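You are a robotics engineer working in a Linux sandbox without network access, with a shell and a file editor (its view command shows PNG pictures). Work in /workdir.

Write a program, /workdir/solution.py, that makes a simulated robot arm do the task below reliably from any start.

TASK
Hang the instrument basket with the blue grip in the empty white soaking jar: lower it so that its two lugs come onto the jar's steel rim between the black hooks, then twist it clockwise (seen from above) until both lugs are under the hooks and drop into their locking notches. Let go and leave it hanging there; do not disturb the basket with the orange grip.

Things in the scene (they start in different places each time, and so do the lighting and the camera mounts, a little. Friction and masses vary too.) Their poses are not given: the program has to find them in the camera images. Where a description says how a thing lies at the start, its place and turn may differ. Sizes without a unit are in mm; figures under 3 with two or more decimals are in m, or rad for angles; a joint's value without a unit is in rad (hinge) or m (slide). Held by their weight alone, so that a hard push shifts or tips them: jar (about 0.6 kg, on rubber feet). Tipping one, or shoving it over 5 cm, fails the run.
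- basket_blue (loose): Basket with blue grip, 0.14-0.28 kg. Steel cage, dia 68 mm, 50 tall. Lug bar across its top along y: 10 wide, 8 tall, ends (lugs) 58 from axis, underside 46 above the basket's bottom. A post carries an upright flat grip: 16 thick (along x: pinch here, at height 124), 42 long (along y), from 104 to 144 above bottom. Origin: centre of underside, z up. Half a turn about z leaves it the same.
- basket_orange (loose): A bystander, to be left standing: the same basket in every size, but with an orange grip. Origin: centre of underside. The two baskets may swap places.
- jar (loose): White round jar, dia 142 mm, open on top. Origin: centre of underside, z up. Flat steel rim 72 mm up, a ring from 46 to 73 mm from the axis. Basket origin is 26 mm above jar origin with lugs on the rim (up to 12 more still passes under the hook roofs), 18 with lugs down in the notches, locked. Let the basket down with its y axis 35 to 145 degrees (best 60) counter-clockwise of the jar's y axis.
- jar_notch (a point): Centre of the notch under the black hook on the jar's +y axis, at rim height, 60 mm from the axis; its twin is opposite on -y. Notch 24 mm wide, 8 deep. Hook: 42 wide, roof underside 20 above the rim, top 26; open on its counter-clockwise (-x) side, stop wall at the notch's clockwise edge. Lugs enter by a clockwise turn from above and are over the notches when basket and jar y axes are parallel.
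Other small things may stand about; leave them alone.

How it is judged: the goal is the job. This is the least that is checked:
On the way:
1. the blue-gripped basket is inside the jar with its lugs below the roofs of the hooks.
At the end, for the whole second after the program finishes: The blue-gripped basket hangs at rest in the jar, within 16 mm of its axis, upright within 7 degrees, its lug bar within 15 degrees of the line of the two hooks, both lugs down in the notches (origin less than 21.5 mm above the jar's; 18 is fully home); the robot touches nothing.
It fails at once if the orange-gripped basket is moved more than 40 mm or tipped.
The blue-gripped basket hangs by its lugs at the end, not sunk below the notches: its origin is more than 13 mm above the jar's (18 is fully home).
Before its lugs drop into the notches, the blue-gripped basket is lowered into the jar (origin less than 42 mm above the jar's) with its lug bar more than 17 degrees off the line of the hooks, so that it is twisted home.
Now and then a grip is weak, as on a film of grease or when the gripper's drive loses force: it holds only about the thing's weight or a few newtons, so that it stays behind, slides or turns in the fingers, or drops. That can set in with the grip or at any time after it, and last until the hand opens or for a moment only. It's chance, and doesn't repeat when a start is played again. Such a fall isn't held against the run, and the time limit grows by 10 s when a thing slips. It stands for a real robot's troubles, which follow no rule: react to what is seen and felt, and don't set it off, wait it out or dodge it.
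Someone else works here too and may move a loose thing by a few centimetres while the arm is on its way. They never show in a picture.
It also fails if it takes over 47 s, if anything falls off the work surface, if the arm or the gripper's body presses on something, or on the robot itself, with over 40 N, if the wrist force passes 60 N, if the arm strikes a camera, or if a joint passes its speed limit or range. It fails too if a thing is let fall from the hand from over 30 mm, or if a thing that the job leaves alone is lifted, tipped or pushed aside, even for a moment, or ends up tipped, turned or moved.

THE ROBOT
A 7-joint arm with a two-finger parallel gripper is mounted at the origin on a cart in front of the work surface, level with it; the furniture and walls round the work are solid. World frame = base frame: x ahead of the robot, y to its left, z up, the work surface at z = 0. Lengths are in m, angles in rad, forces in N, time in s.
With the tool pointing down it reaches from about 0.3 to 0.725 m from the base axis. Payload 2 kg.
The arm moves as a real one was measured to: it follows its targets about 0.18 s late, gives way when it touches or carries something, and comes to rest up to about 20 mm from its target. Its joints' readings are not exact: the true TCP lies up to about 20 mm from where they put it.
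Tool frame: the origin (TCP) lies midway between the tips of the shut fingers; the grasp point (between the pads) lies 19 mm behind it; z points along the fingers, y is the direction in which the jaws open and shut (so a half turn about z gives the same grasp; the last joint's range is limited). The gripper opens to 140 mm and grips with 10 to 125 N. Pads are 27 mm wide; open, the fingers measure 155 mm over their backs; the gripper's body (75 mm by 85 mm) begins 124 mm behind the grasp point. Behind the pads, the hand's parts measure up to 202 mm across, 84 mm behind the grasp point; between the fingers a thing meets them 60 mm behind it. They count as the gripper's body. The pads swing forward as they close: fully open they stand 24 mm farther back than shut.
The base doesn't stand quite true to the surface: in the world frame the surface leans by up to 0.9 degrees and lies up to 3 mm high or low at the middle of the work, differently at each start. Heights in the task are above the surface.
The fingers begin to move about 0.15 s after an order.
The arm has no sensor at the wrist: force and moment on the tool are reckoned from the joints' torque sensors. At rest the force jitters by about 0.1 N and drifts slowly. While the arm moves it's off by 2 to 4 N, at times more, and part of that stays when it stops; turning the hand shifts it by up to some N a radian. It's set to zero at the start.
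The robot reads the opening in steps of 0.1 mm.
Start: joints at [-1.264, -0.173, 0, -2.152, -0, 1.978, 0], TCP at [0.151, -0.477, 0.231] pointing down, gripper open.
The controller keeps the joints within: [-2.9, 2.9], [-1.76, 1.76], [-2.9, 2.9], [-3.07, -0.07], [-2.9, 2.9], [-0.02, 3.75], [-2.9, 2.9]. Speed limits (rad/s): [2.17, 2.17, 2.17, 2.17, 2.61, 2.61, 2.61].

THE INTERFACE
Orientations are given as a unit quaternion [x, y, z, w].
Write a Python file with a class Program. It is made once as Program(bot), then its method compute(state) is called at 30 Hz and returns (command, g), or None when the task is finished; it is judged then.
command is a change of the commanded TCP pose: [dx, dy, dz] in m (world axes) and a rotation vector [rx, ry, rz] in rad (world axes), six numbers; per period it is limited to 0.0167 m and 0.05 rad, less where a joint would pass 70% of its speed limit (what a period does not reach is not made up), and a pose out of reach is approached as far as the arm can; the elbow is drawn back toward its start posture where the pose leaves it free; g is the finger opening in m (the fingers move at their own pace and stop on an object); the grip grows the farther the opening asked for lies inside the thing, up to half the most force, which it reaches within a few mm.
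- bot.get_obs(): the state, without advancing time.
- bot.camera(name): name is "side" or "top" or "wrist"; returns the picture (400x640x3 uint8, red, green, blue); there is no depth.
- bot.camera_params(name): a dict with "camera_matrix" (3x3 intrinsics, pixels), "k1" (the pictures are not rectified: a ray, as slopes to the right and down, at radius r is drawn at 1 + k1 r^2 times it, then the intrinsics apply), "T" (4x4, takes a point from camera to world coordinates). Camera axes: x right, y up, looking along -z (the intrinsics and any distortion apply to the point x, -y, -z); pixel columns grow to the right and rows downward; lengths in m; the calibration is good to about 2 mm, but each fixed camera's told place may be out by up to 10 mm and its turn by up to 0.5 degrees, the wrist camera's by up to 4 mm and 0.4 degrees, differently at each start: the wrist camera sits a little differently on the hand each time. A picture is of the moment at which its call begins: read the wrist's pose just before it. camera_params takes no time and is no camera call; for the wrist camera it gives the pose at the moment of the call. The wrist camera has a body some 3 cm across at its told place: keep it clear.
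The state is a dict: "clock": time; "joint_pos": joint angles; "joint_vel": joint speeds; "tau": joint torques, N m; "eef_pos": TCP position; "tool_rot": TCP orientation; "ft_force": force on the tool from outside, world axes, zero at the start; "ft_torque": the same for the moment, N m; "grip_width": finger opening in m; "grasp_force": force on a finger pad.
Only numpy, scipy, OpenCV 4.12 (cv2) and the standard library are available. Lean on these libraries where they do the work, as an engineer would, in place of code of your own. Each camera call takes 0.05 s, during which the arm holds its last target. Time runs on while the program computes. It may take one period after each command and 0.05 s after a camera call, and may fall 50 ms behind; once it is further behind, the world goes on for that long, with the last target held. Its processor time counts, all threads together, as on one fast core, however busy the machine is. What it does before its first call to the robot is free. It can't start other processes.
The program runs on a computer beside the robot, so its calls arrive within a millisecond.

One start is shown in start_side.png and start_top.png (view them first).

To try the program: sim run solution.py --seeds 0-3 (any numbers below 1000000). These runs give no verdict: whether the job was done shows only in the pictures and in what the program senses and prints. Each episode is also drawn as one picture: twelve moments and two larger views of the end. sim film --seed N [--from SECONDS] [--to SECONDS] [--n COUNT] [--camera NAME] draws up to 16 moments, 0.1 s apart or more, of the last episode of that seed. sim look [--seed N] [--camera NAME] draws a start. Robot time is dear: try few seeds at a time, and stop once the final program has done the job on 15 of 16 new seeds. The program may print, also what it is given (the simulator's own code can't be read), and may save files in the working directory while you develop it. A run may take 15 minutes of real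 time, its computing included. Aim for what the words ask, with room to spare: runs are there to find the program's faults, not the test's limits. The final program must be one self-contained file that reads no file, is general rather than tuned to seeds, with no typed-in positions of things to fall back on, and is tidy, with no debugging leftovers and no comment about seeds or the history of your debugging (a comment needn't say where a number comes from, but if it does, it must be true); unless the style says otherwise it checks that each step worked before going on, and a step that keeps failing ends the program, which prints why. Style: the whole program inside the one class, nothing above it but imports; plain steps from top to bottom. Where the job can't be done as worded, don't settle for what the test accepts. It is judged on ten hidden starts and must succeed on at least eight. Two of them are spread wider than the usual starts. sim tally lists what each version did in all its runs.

View /workdir/start_side.png

View /workdir/start_top.png

```bash
cd /workdir; ls -la; sim --help; sim run --help; sim look --help; sim film --help; nproc; python3 -V
```

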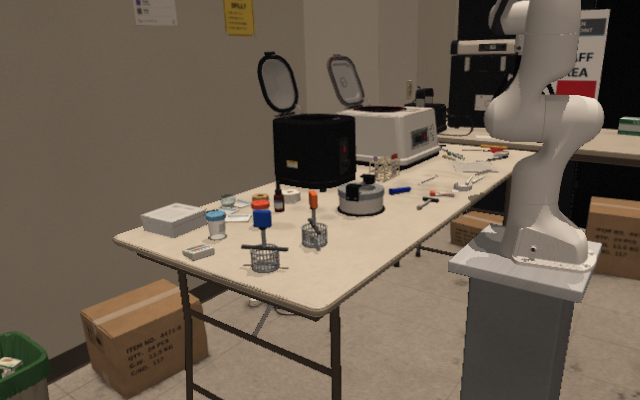

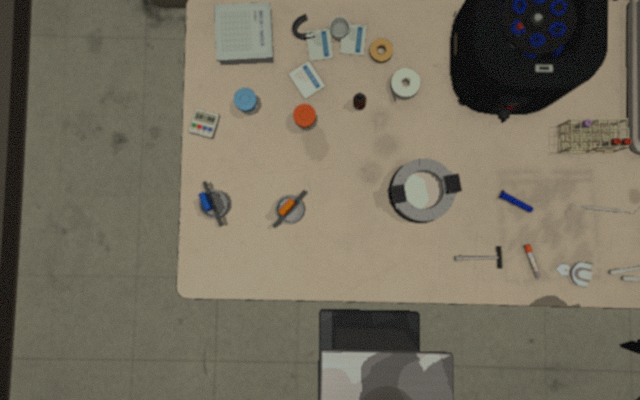

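```text
total 748
drwxr-xr-x  3 agent agent   4096 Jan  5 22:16 .
drwxr-xr-x 23 root  root    4096 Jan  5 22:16 ..
drwxr-xr-x  2 agent agent   4096 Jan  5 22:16 pics
-rw-r--r--  1 agent agent 333675 Jan  1  1970 start_side.png
-rw-r--r--  1 agent agent 415618 Jan  1  1970 start_top.png
usage: sim [-h] {run,look,film,tally} ...

positional arguments:
  {run,look,film,tally}

options:
  -h, --help            show this help message and exit
usage: sim run [-h] [--seeds SEEDS] [--film] program

positional arguments:
  program

options:
  -h, --help     show this help message and exit
  --seeds SEEDS
  --film
usage: sim look [-h] [--seed SEED] [--camera CAMERA]

options:
  -h, --help       show this help message and exit
  --seed SEED
  --camera CAMERA
usage: sim film [-h] [--seed SEED] [--from START] [--to STOP] [--n N]
                [--camera CAMERA]

options:
  -h, --help       show this help message and exit
  --seed SEED
  --from START
  --to STOP
  --n N
  --camera CAMERA
4
Python 3.13.15
```

```bash
cd /workdir; mkdir -p d; cat > probe.py <<'E'
import numpy as np, cv2, pickle, os, time
class Program:
    def __init__(s,bot):
        s.bot=bot
    def compute(s,st):
        np.set_printoptions(precision=4,suppress=True)
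        o={'st':st}
        for n in ['side','top','wrist']:
            p=s.bot.camera_params(n); im=s.bot.camera(n); o[n]=(p,im)
            print(n,p)
        print(st)
        pickle.dump(o,open('d/p_%d.pkl'%(int(o['top'][1].sum())%100000),'wb'))
        print(int(o['top'][1].sum())%100000)
        return None
E
time sim run probe.py --seeds 0-1; for i in 2 3; do sim look --seed $i --camera top; done; ls pics d
```

```text
seed 0: ran (1.45 s)
  peaks (forces smoothed over 0.04 s; joint_speed as a share of its limit): {'wrist_N': 0.04, 'joint_speed': 0.0}
  printed:
    side {'camera_matrix': array([[477.7505,   0.    , 325.1095],
           [  0.    , 477.7505, 203.8795],
           [  0.    ,   0.    ,   1.    ]]), 'k1': -0.04492881315291094, 'T': array([[-0.8128,  0.163 , -0.5592, -0.2549],
           [-0.5822, -0.2578,  0.7711,  1.1887],
           [-0.0185,  0.9523,  0.3045,  0.4864],
           [ 0.    ,  0.    ,  0.    ,  1.    ]])}
    top {'camera_matrix': array([[564.9581,   0.    , 325.3149],
           [  0.    , 564.9581, 201.0682],
           [  0.    ,   0.    ,   1.    ]]), 'k1': 0.04671168829386683, 'T': array([[-0.0002,  0.9973, -0.0733,  0.4412],
           [-1.    , -0.0007, -0.007 ,  0.1437],
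           [-0.007 ,  0.0733,  0.9973,  1.3882],
           [ 0.    ,  0.    ,  0.    ,  1.    ]])}
    wrist {'camera_matrix': array([[406.7026,   0.    , 324.1346],
           [  0.    , 406.7026, 198.4017],
           [  0.    ,   0.    ,   1.    ]]), 'k1': -0.01733647558529907, 'T': array([[ 0.9533, -0.2947, -0.0665,  0.1238],
           [ 0.3021,  0.9306,  0.2068, -0.4082],
           [ 0.001 , -0.2173,  0.9761,  0.4512],
           [ 0.    ,  0.    ,  0.    ,  1.    ]])}
    {'clock': 0.0, 'joint_pos': array([-1.264 , -0.1677,  0.    , -2.1511,  0.    ,  1.9785,  0.    ]), 'joint_vel': array([-0.0034, -0.0014, -0.0029, -0.0001,  0.0016,  0.0061,  0.0006]), 'tau': array([ -0.0657, -26.2594,  -0.2717,  24.3072,   0.6533,   2.6533,
            -0.0271]), 'eef_pos': array([ 0.1509, -0.4764,  0.2286]), 'tool_rot': array([ 0.8068, -0.5908, -0.002 , -0.0015]), 'ft_force': array([0., 0., 0.]), 'ft_torque': array([-0.0014, -0.0009, -0.0021]), 'grasp_force': 0.0, 'grip_width': 0.139932}
    31705
seed 1: ran (1.45 s)
  peaks (forces smoothed over 0.04 s; joint_speed as a share of its limit): {'wrist_N': 0.05, 'joint_speed': 0.0}
  printed:
    side {'camera_matrix': array([[477.7505,   0.    , 325.1095],
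           [  0.    , 477.7505, 203.8795],
           [  0.    ,   0.    ,   1.    ]]), 'k1': -0.04492881315291094, 'T': array([[-0.8233,  0.1869, -0.5359, -0.2311],
           [-0.5675, -0.2628,  0.7803,  1.1977],
           [ 0.005 ,  0.9466,  0.3225,  0.5068],
           [ 0.    ,  0.    ,  0.    ,  1.    ]])}
    top {'camera_matrix': array([[564.9581,   0.    , 325.3149],
           [  0.    , 564.9581, 201.0682],
           [  0.    ,   0.    ,   1.    ]]), 'k1': 0.04671168829386683, 'T': array([[-0.0191,  0.9991, -0.0369,  0.4528],
           [-0.9998, -0.0189,  0.0048,  0.1472],
           [ 0.0041,  0.037 ,  0.9993,  1.3786],
           [ 0.    ,  0.    ,  0.    ,  1.    ]])}
    wrist {'camera_matrix': array([[406.7026,   0.    , 324.1346],
           [  0.    , 406.7026, 198.4017],
           [  0.    ,   0.    ,   1.    ]]), 'k1': -0.01733647558529907, 'T': array([[ 0.9533, -0.2946, -0.0665,  0.1237],
           [ 0.3021,  0.9306,  0.2068, -0.4082],
           [ 0.001 , -0.2173,  0.9761,  0.4512],
           [ 0.    ,  0.    ,  0.    ,  1.    ]])}
    {'clock': 0.0, 'joint_pos': array([-1.264 , -0.1677, -0.    , -2.1511,  0.    ,  1.9785, -0.    ]), 'joint_vel': array([-0.0029, -0.0004,  0.0045,  0.0025,  0.0021,  0.0026,  0.0016]), 'tau': array([  0.3158, -26.397 ,   0.1722,  24.2837,   0.6715,   2.6422,
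            -0.0287]), 'eef_pos': array([ 0.1509, -0.4764,  0.2286]), 'tool_rot': array([ 0.8068, -0.5908, -0.002 , -0.0015]), 'ft_force': array([0., 0., 0.]), 'ft_torque': array([ 0.0021, -0.0047,  0.0014]), 'grasp_force': 0.0, 'grip_width': 0.139932}
    66533
2 run
picture: /workdir/pics/look_1.png
picture: /workdir/pics/look_2.png
d:
p_31705.pkl
p_66533.pkl

pics:
look_1.png
look_2.png

real	0m7.994s
user	0m0.026s
sys	0m0.005s
```

```bash
cd /workdir; for i in 4 5 6 7 8 9 10 11 12 13; do sim look --seed $i --camera top; done; python3 -c "
import cv2,numpy as np,pickle
ims=[cv2.imread(f'pics/look_{i}.png') for i in range(1,13)]
print(ims[0].shape)
ims=[cv2.resize(i,(640,400)) for i in ims]
cv2.imwrite('m.png',np.vstack([np.hstack(ims[i*3:i*3+3]) for i in range(4)]))
o=[pickle.load(open(f'd/p_{k}.pkl','rb')) for k in (31705,66533)]
cv2.imwrite('m2.png',np.vstack([np.hstack([a[n][1][...,::-1] for n in ['side','top','wrist']]) for a in o]))
"
```

View /workdir/m.png

View /workdir/m2.png

```text
picture: /workdir/pics/look_3.png
picture: /workdir/pics/look_4.png
picture: /workdir/pics/look_5.png
picture: /workdir/pics/look_6.png
picture: /workdir/pics/look_7.png
picture: /workdir/pics/look_8.png
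picture: /workdir/pics/look_9.png
picture: /workdir/pics/look_10.png
picture: /workdir/pics/look_11.png
picture: /workdir/pics/look_12.png
(400, 640, 3)
```

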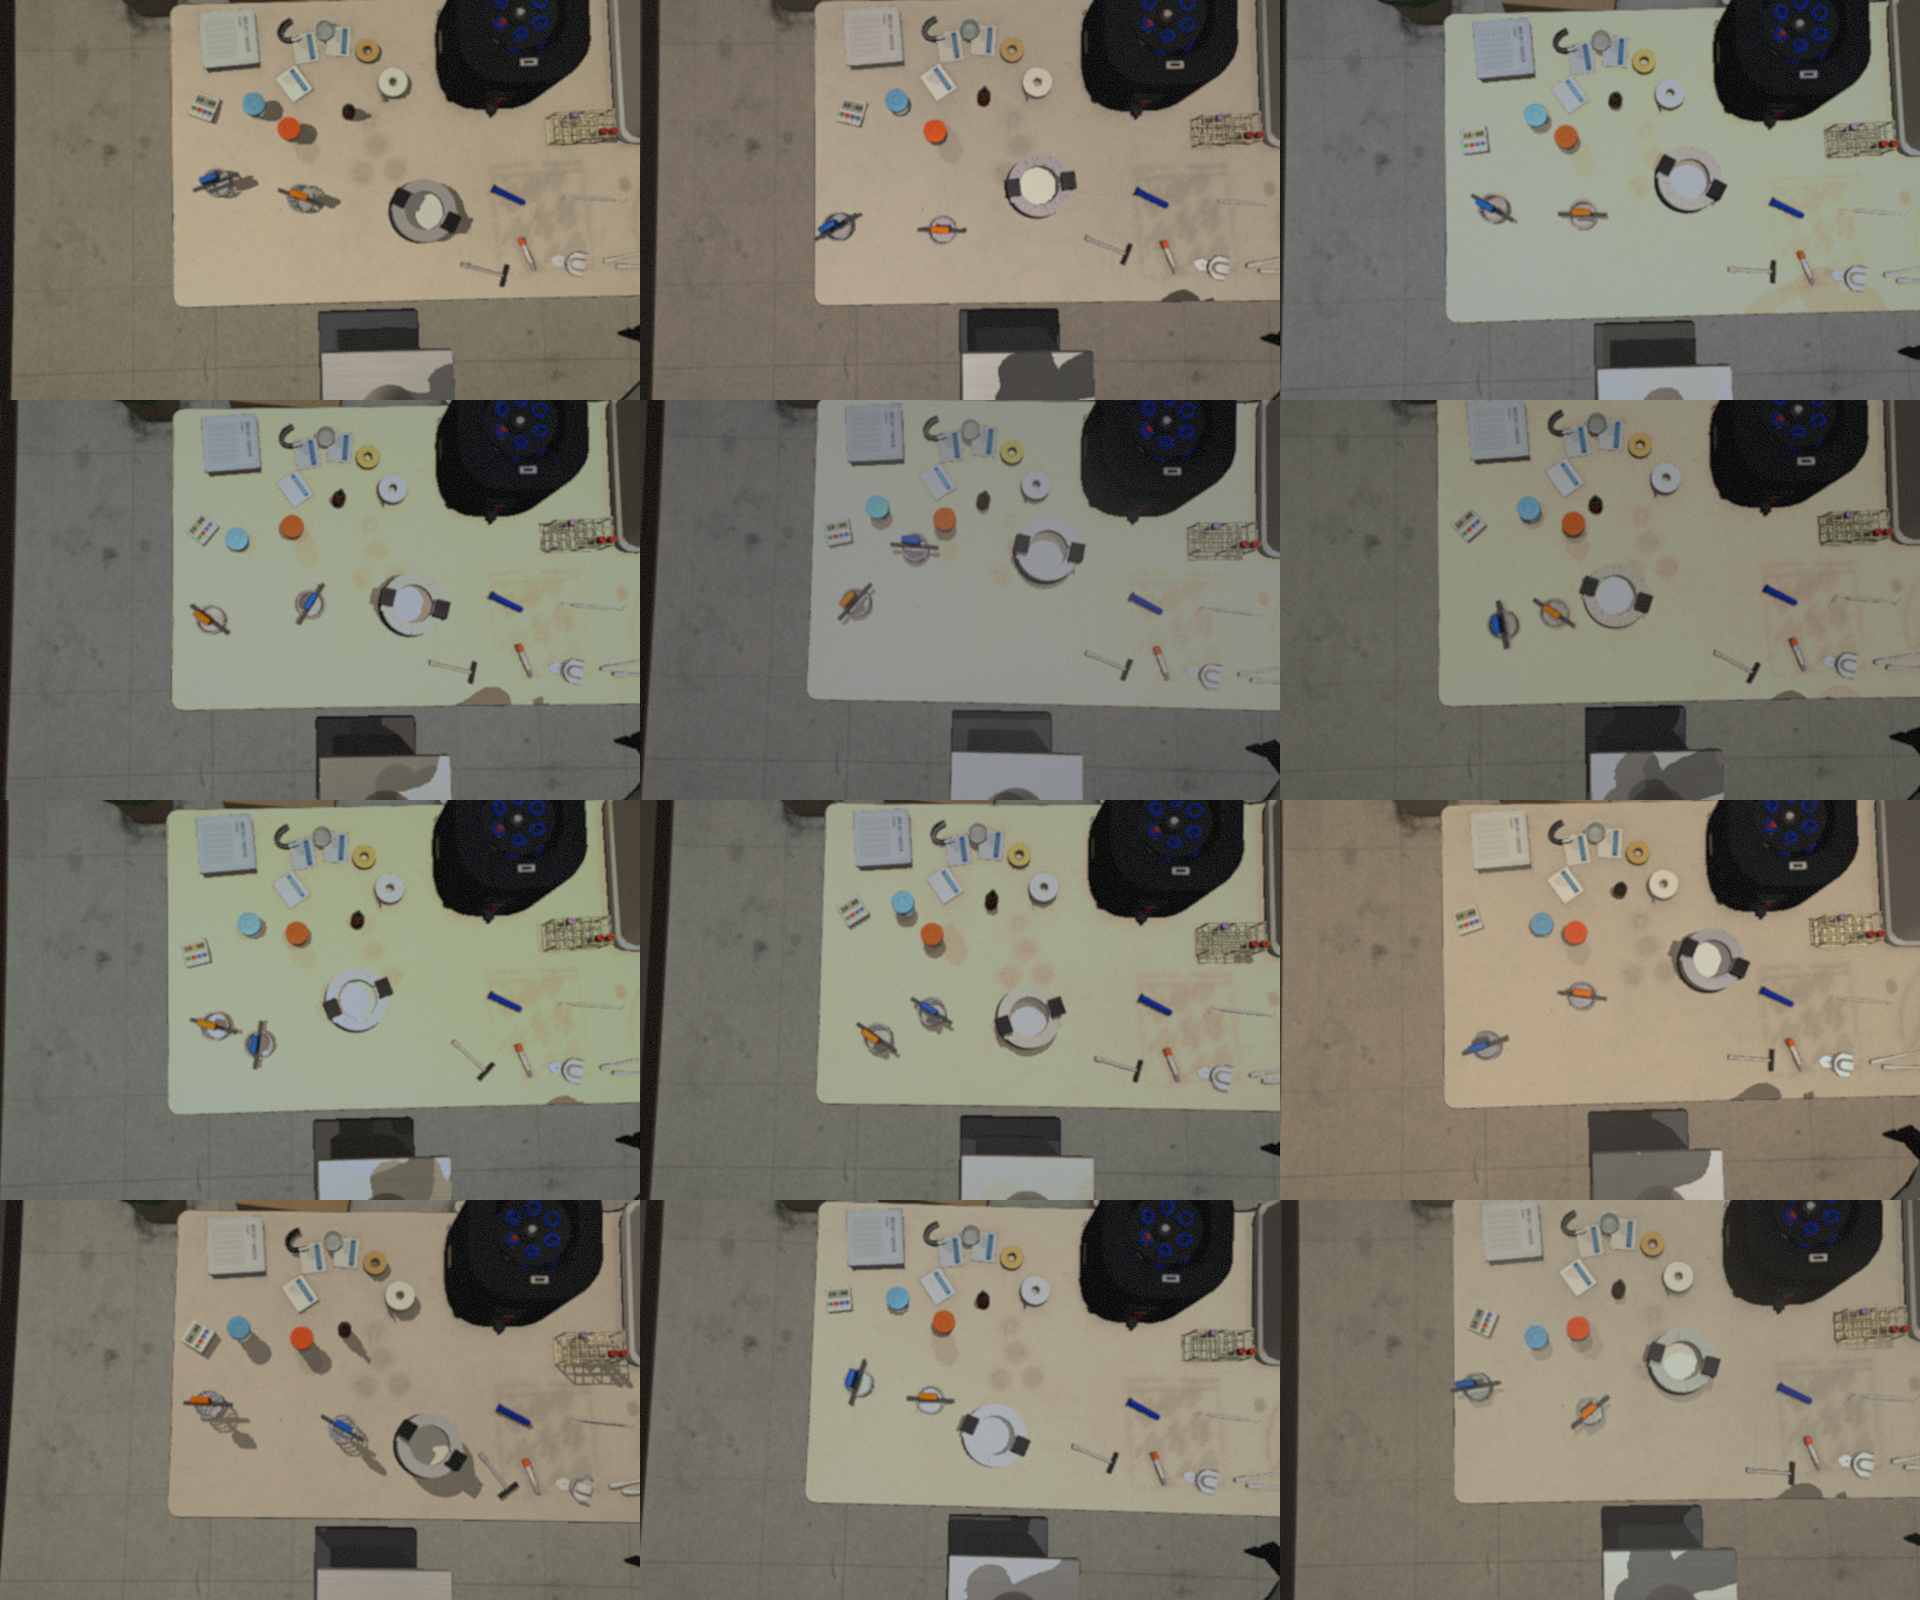

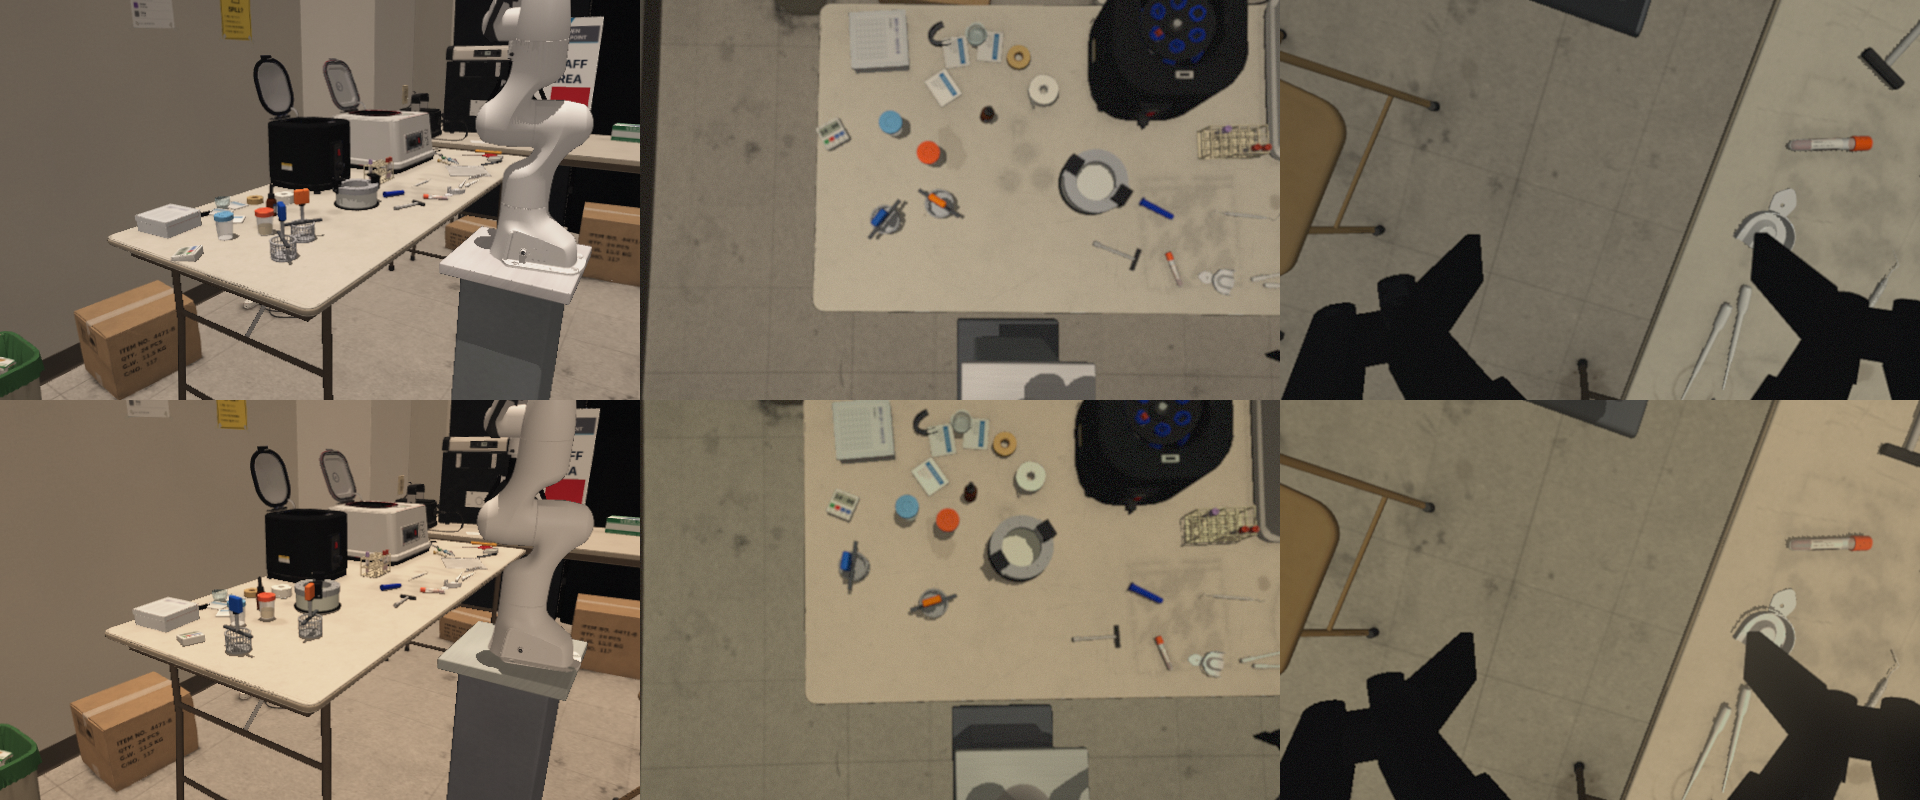

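```bash
cd /workdir; python3 -c "
import cv2,numpy as np,pickle
from scipy.spatial.transform import Rotation as R
np.set_printoptions(precision=4,suppress=True)
o=[pickle.load(open(f'd/p_{k}.pkl','rb')) for k in (31705,66533)]
for a in o:
  st=a['st'];Rt=R.from_quat(st['tool_rot']).as_matrix();T=a['wrist'][0]['T']
  print(Rt,Rt.T@T[:3,:3],Rt.T@(T[:3,3]-st['eef_pos']))
s=cv2.imread('start_side.png')[160:290,220:420];t=cv2.imread('start_top.png')[140:240,180:480]
cv2.imwrite('m.png',np.vstack([cv2.resize(s,None,fx=7.5,fy=7.5,interpolation=cv2.INTER_CUBIC),cv2.resize(t,None,fx=5,fy=5,interpolation=cv2.INTER_CUBIC)]))
"
```

View /workdir/m.png

```text
[[ 0.302  -0.9533 -0.0015]
 [-0.9533 -0.302   0.0047]
 [-0.0049  0.     -1.    ]] [[-0.0001 -0.975  -0.222 ]
 [-1.     -0.0001  0.001 ]
 [-0.001   0.222  -0.975 ]] [-0.0744  0.0053 -0.2222]
[[ 0.302  -0.9533 -0.0015]
 [-0.9533 -0.302   0.0047]
 [-0.0049 -0.     -1.    ]] [[-0.0001 -0.975  -0.222 ]
 [-1.     -0.0001  0.001 ]
 [-0.001   0.222  -0.975 ]] [-0.0744  0.0053 -0.2222]
```

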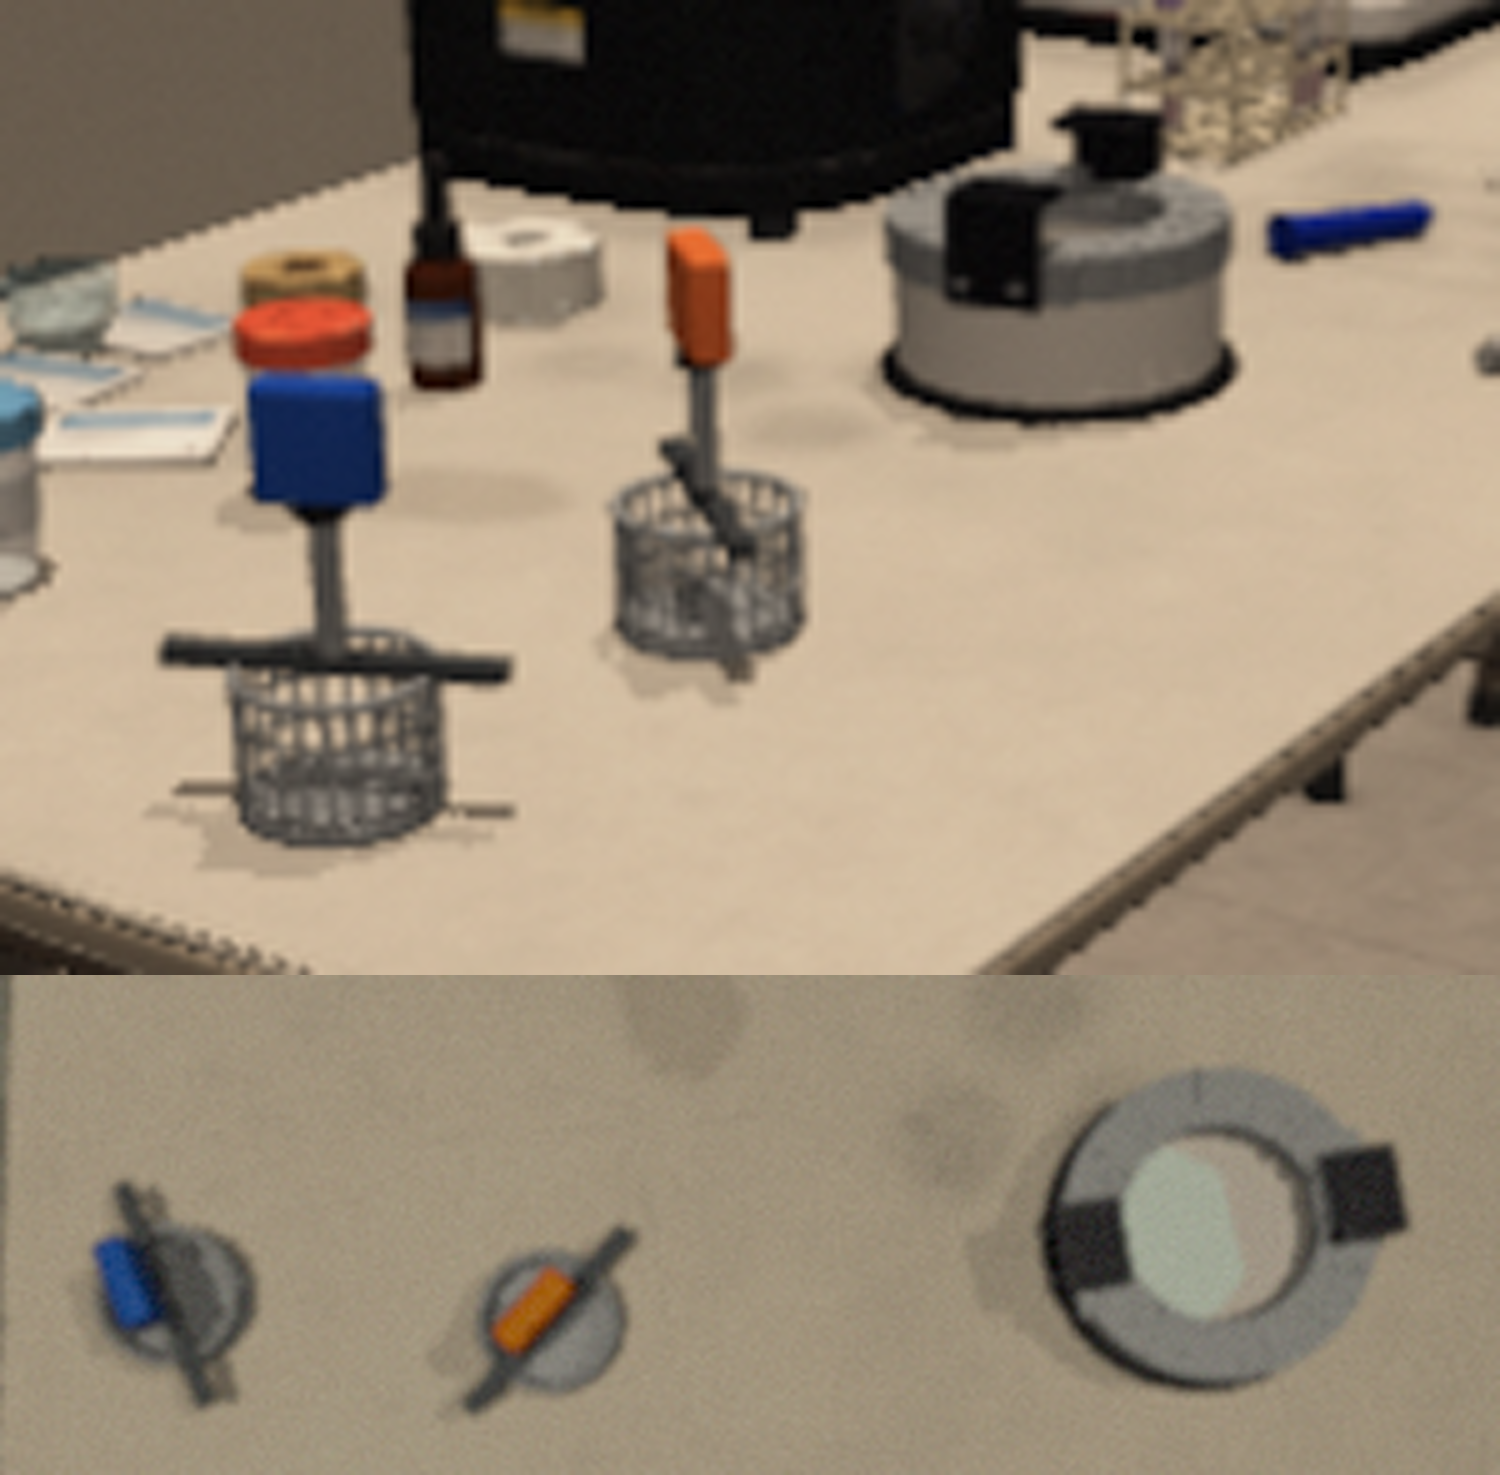

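```bash
cd /workdir; cat > p2.py <<'E'
import numpy as np, cv2, pickle
from scipy.spatial.transform import Rotation as R
class Program:
    def __init__(self,bot):
        self.bot=bot; self.steps=self.run(); self.g=0.14; self.log=[]; self.shots=[]; self.target=None
    def compute(self,st):
        self.st=st
        if self.target is None:
            self.target=(st['eef_pos'].copy(),R.from_quat(st['tool_rot']))
        self.log.append((dict(st),self.target[0].copy(),self.target[1].as_quat()))
        c=next(self.steps,None)
        if c is None:
            pickle.dump((self.log,self.shots),open('d/q_%d.pkl'%self.id,'wb')); print(self.id); return None
        return c,self.g
    def look(self,n):
        p=self.bot.camera_params(n); st=self.bot.get_obs(); p['image']=self.bot.camera(n); p['st']=st; p['name']=n; self.shots.append(p); return p
    @staticmethod
    def project(v,P):
        c=(P-v['T'][:3,3])@v['T'][:3,:3]; s=c[...,:2]*[1,-1]/-c[...,2:]
        s=s*(1+v['k1']*(s**2).sum(-1,keepdims=True)); K=v['camera_matrix']
        return s*[K[0,0],K[1,1]]+K[:2,2]
    def plan(self,v,z):
        g=np.stack(np.meshgrid(np.arange(.2,.85,.002),np.arange(-.7,.7,.002),[z],indexing='ij'),-1)[:,:,0]
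        return g,cv2.remap(v['image'],self.project(v,g).astype('f'),None,cv2.INTER_LINEAR,borderMode=cv2.BORDER_REPLICATE)
    def jar(self,v):
        g,im=self.plan(v,.09); L=np.log(cv2.cvtColor(im,cv2.COLOR_RGB2GRAY).astype('f')+15)
        A=cv2.blur(L,(11,11));B=cv2.blur(L,(5,5))
        sh=lambda I,a,r:np.roll(I,(-round(r*np.cos(a)/.002),-round(r*np.sin(a)/.002)),(0,1))
        best=(-9,)
        for a in np.radians(np.arange(0,180,5)):
            s=np.min([sh(B,a+d,.06) for d in np.radians([35,60,90,120,145,215,240,270,300,325])],0)-np.maximum(sh(A,a,.064),sh(A,a+np.pi,.064))
            i=np.unravel_index(s.argmax(),s.shape)
            if s[i]>best[0]: best=(s[i],g[i][:2],a)
        return best
    def basket(self,v):
        g,im=self.plan(v,.124); h=cv2.cvtColor(im,cv2.COLOR_RGB2HSV)
        m=cv2.inRange(h,(100,100,35),(125,255,255)); n,lab,stt,cen=cv2.connectedComponentsWithStats(m)
        L=np.log(cv2.cvtColor(v['image'],cv2.COLOR_RGB2GRAY).astype('f')+15); out=[]
        for i in range(1,n):
            if not 80<stt[i,4]<500: continue
            c=g[lab==i].mean(0); a=np.radians(np.arange(0,180,2.)); u=np.c_[np.cos(a),np.sin(a),0*a]; w=np.c_[-np.sin(a),np.cos(a),0*a]
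            def S(r,o): return cv2.remap(L,self.project(v,np.r_[c[:2],.052]+r[:,None,None]*u+o*w).astype('f'),None,cv2.INTER_LINEAR).mean(0)
            r=np.linspace(.04,.054,5)
            s=np.min([S(k*r,o)-S(k*r,0) for k in(1,-1) for o in(.012,-.012)],0)
            out.append((s.max(),c[:2],a[s.argmax()],stt[i,4]))
        out.sort(key=lambda o:-o[0]); return out
    def send(self,p,r):
        c=np.r_[p-self.target[0],(r*self.target[1].inv()).as_rotvec()]; self.target=(p.copy(),r); return c
    def rot(self,y): return R.from_euler('xz',[np.pi,y])
    def move(self,p,yaw,T,hold=1.0):
        p0=self.target[0].copy(); m=self.target[1].as_matrix(); y0=np.arctan2(m[1,0],m[0,0]); p=np.array(p)
        n=int(T*30)
        for i in range(1,n+1):
            s=.5-.5*np.cos(np.pi*i/n); yield self.send(p0+(p-p0)*s,self.rot(y0+(yaw-y0)*s))
        for i in range(int(hold*30)): yield np.zeros(6)
    def settle(self,p,yaw,T=1.5):
        for i in range(int(T*30)):
            e=np.array(p)-self.st['eef_pos']; er=(self.rot(yaw)*R.from_quat(self.st['tool_rot']).inv()).as_rotvec()
            yield self.send(self.target[0]+.08*e,R.from_rotvec(.08*er)*self.target[1])
    def run(self):
        v=self.look('top'); self.look('side'); self.id=int(v['T'][0,3]*1e6)%100000
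        _,j,ja=self.jar(v); _,b,ba,_=self.basket(v)[0]; print(j,ja,b,ba)
        wrap=lambda a,c:(a-c+np.pi/2)%np.pi-np.pi/2+c
        jy=wrap(ja+np.radians(60),0); by=wrap(ba,0.3)
        yield from self.move([*j,.25],jy,2.2); self.look('wrist')
        self.g=.07
        yield from self.move([*b,.22],by,2.2); self.look('wrist')
        yield from self.settle([*b,.22],by); self.look('wrist')
        yield from self.move(self.target[0]-[0,0,.045],by,.8); 
        yield from self.settle([*b,.175],by); self.look('wrist'); self.look('side')
        yield from self.move([*b,.24],by,.8,0); self.g=.016
        yield from self.move([*j,.22],jy,2.2); self.look('wrist')
        yield from self.move([*j,.14],jy,1.); 
        yield from self.settle([*j,.14],jy); self.look('wrist')
        yield from self.move(self.target[0],jy-np.radians(60),1.5); self.look('wrist')
E
python3 -c "
import p2,pickle
P=p2.Program(None)
for k in (31705,66533):
  o=pickle.load(open(f'd/p_{k}.pkl','rb'));v=dict(o['top'][0],image=o['top'][1]);print(P.jar(v),P.basket(v))
"; sim run p2.py --seeds 2-4
```

```text
(np.float32(1.1730096), array([ 0.588, -0.152]), np.float64(0.9599310885968813)) [(np.float32(0.34198284), array([0.49780749, 0.3455615 ]), np.float64(2.5132741228718345), np.int32(187)), (np.float32(0.015151024), array([0.71251111, 0.31644444]), np.float64(0.6283185307179586), np.int32(90)), (np.float32(0.007709503), array([ 0.51695652, -0.27102609]), np.float64(2.792526803190927), np.int32(230))]
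(np.float32(1.2003748), array([ 0.698, -0.1  ]), np.float64(2.2689280275926285)) [(np.float32(0.48352098), array([0.59262944, 0.40482234]), np.float64(3.036872898470133), np.int32(197)), (np.float32(0.0070943832), array([ 0.50944978, -0.2568821 ]), np.float64(1.2915436464758039), np.int32(229))]
seed 2: ran (23.09 s, 0.09 s of it while the program computed)
  peaks (forces smoothed over 0.04 s; joint_speed as a share of its limit): {'wrist_N': 4.06, 'joint_speed': 0.69}; upsets: ['basket_blue was moved 19 mm at 8.9 s']
  printed:
    [ 0.206 -0.62 ] 1.5707963267948966 [0.58015217 0.40518478] 1.9198621771937625
    21728
seed 3: ran (23.07 s, 0.07 s of it while the program computed)
  peaks (forces smoothed over 0.04 s; joint_speed as a share of its limit): {'wrist_N': 15.41, 'joint_speed': 0.75}; upsets: ['basket_blue was moved 25 mm at 7.0 s']
  printed:
    [ 0.84  -0.506] 1.7453292519943295 [0.45885263 0.44641053] 2.0943951023931953
    19340
seed 4: ran (23.06 s, 0.06 s of it while the program computed)
  peaks (forces smoothed over 0.04 s; joint_speed as a share of its limit): {'wrist_N': 1.49, 'joint_speed': 0.4}
  printed:
    [ 0.586 -0.066] 1.0471975511965976 [0.53549686 0.40075472] 0.9773843811168246
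    50788
seed 2 drawn, picture: /workdir/pics/film_5_2.png
seed 3 drawn, picture: /workdir/pics/film_5_3.png
seed 4 drawn, picture: /workdir/pics/film_5_4.png
3 run
```

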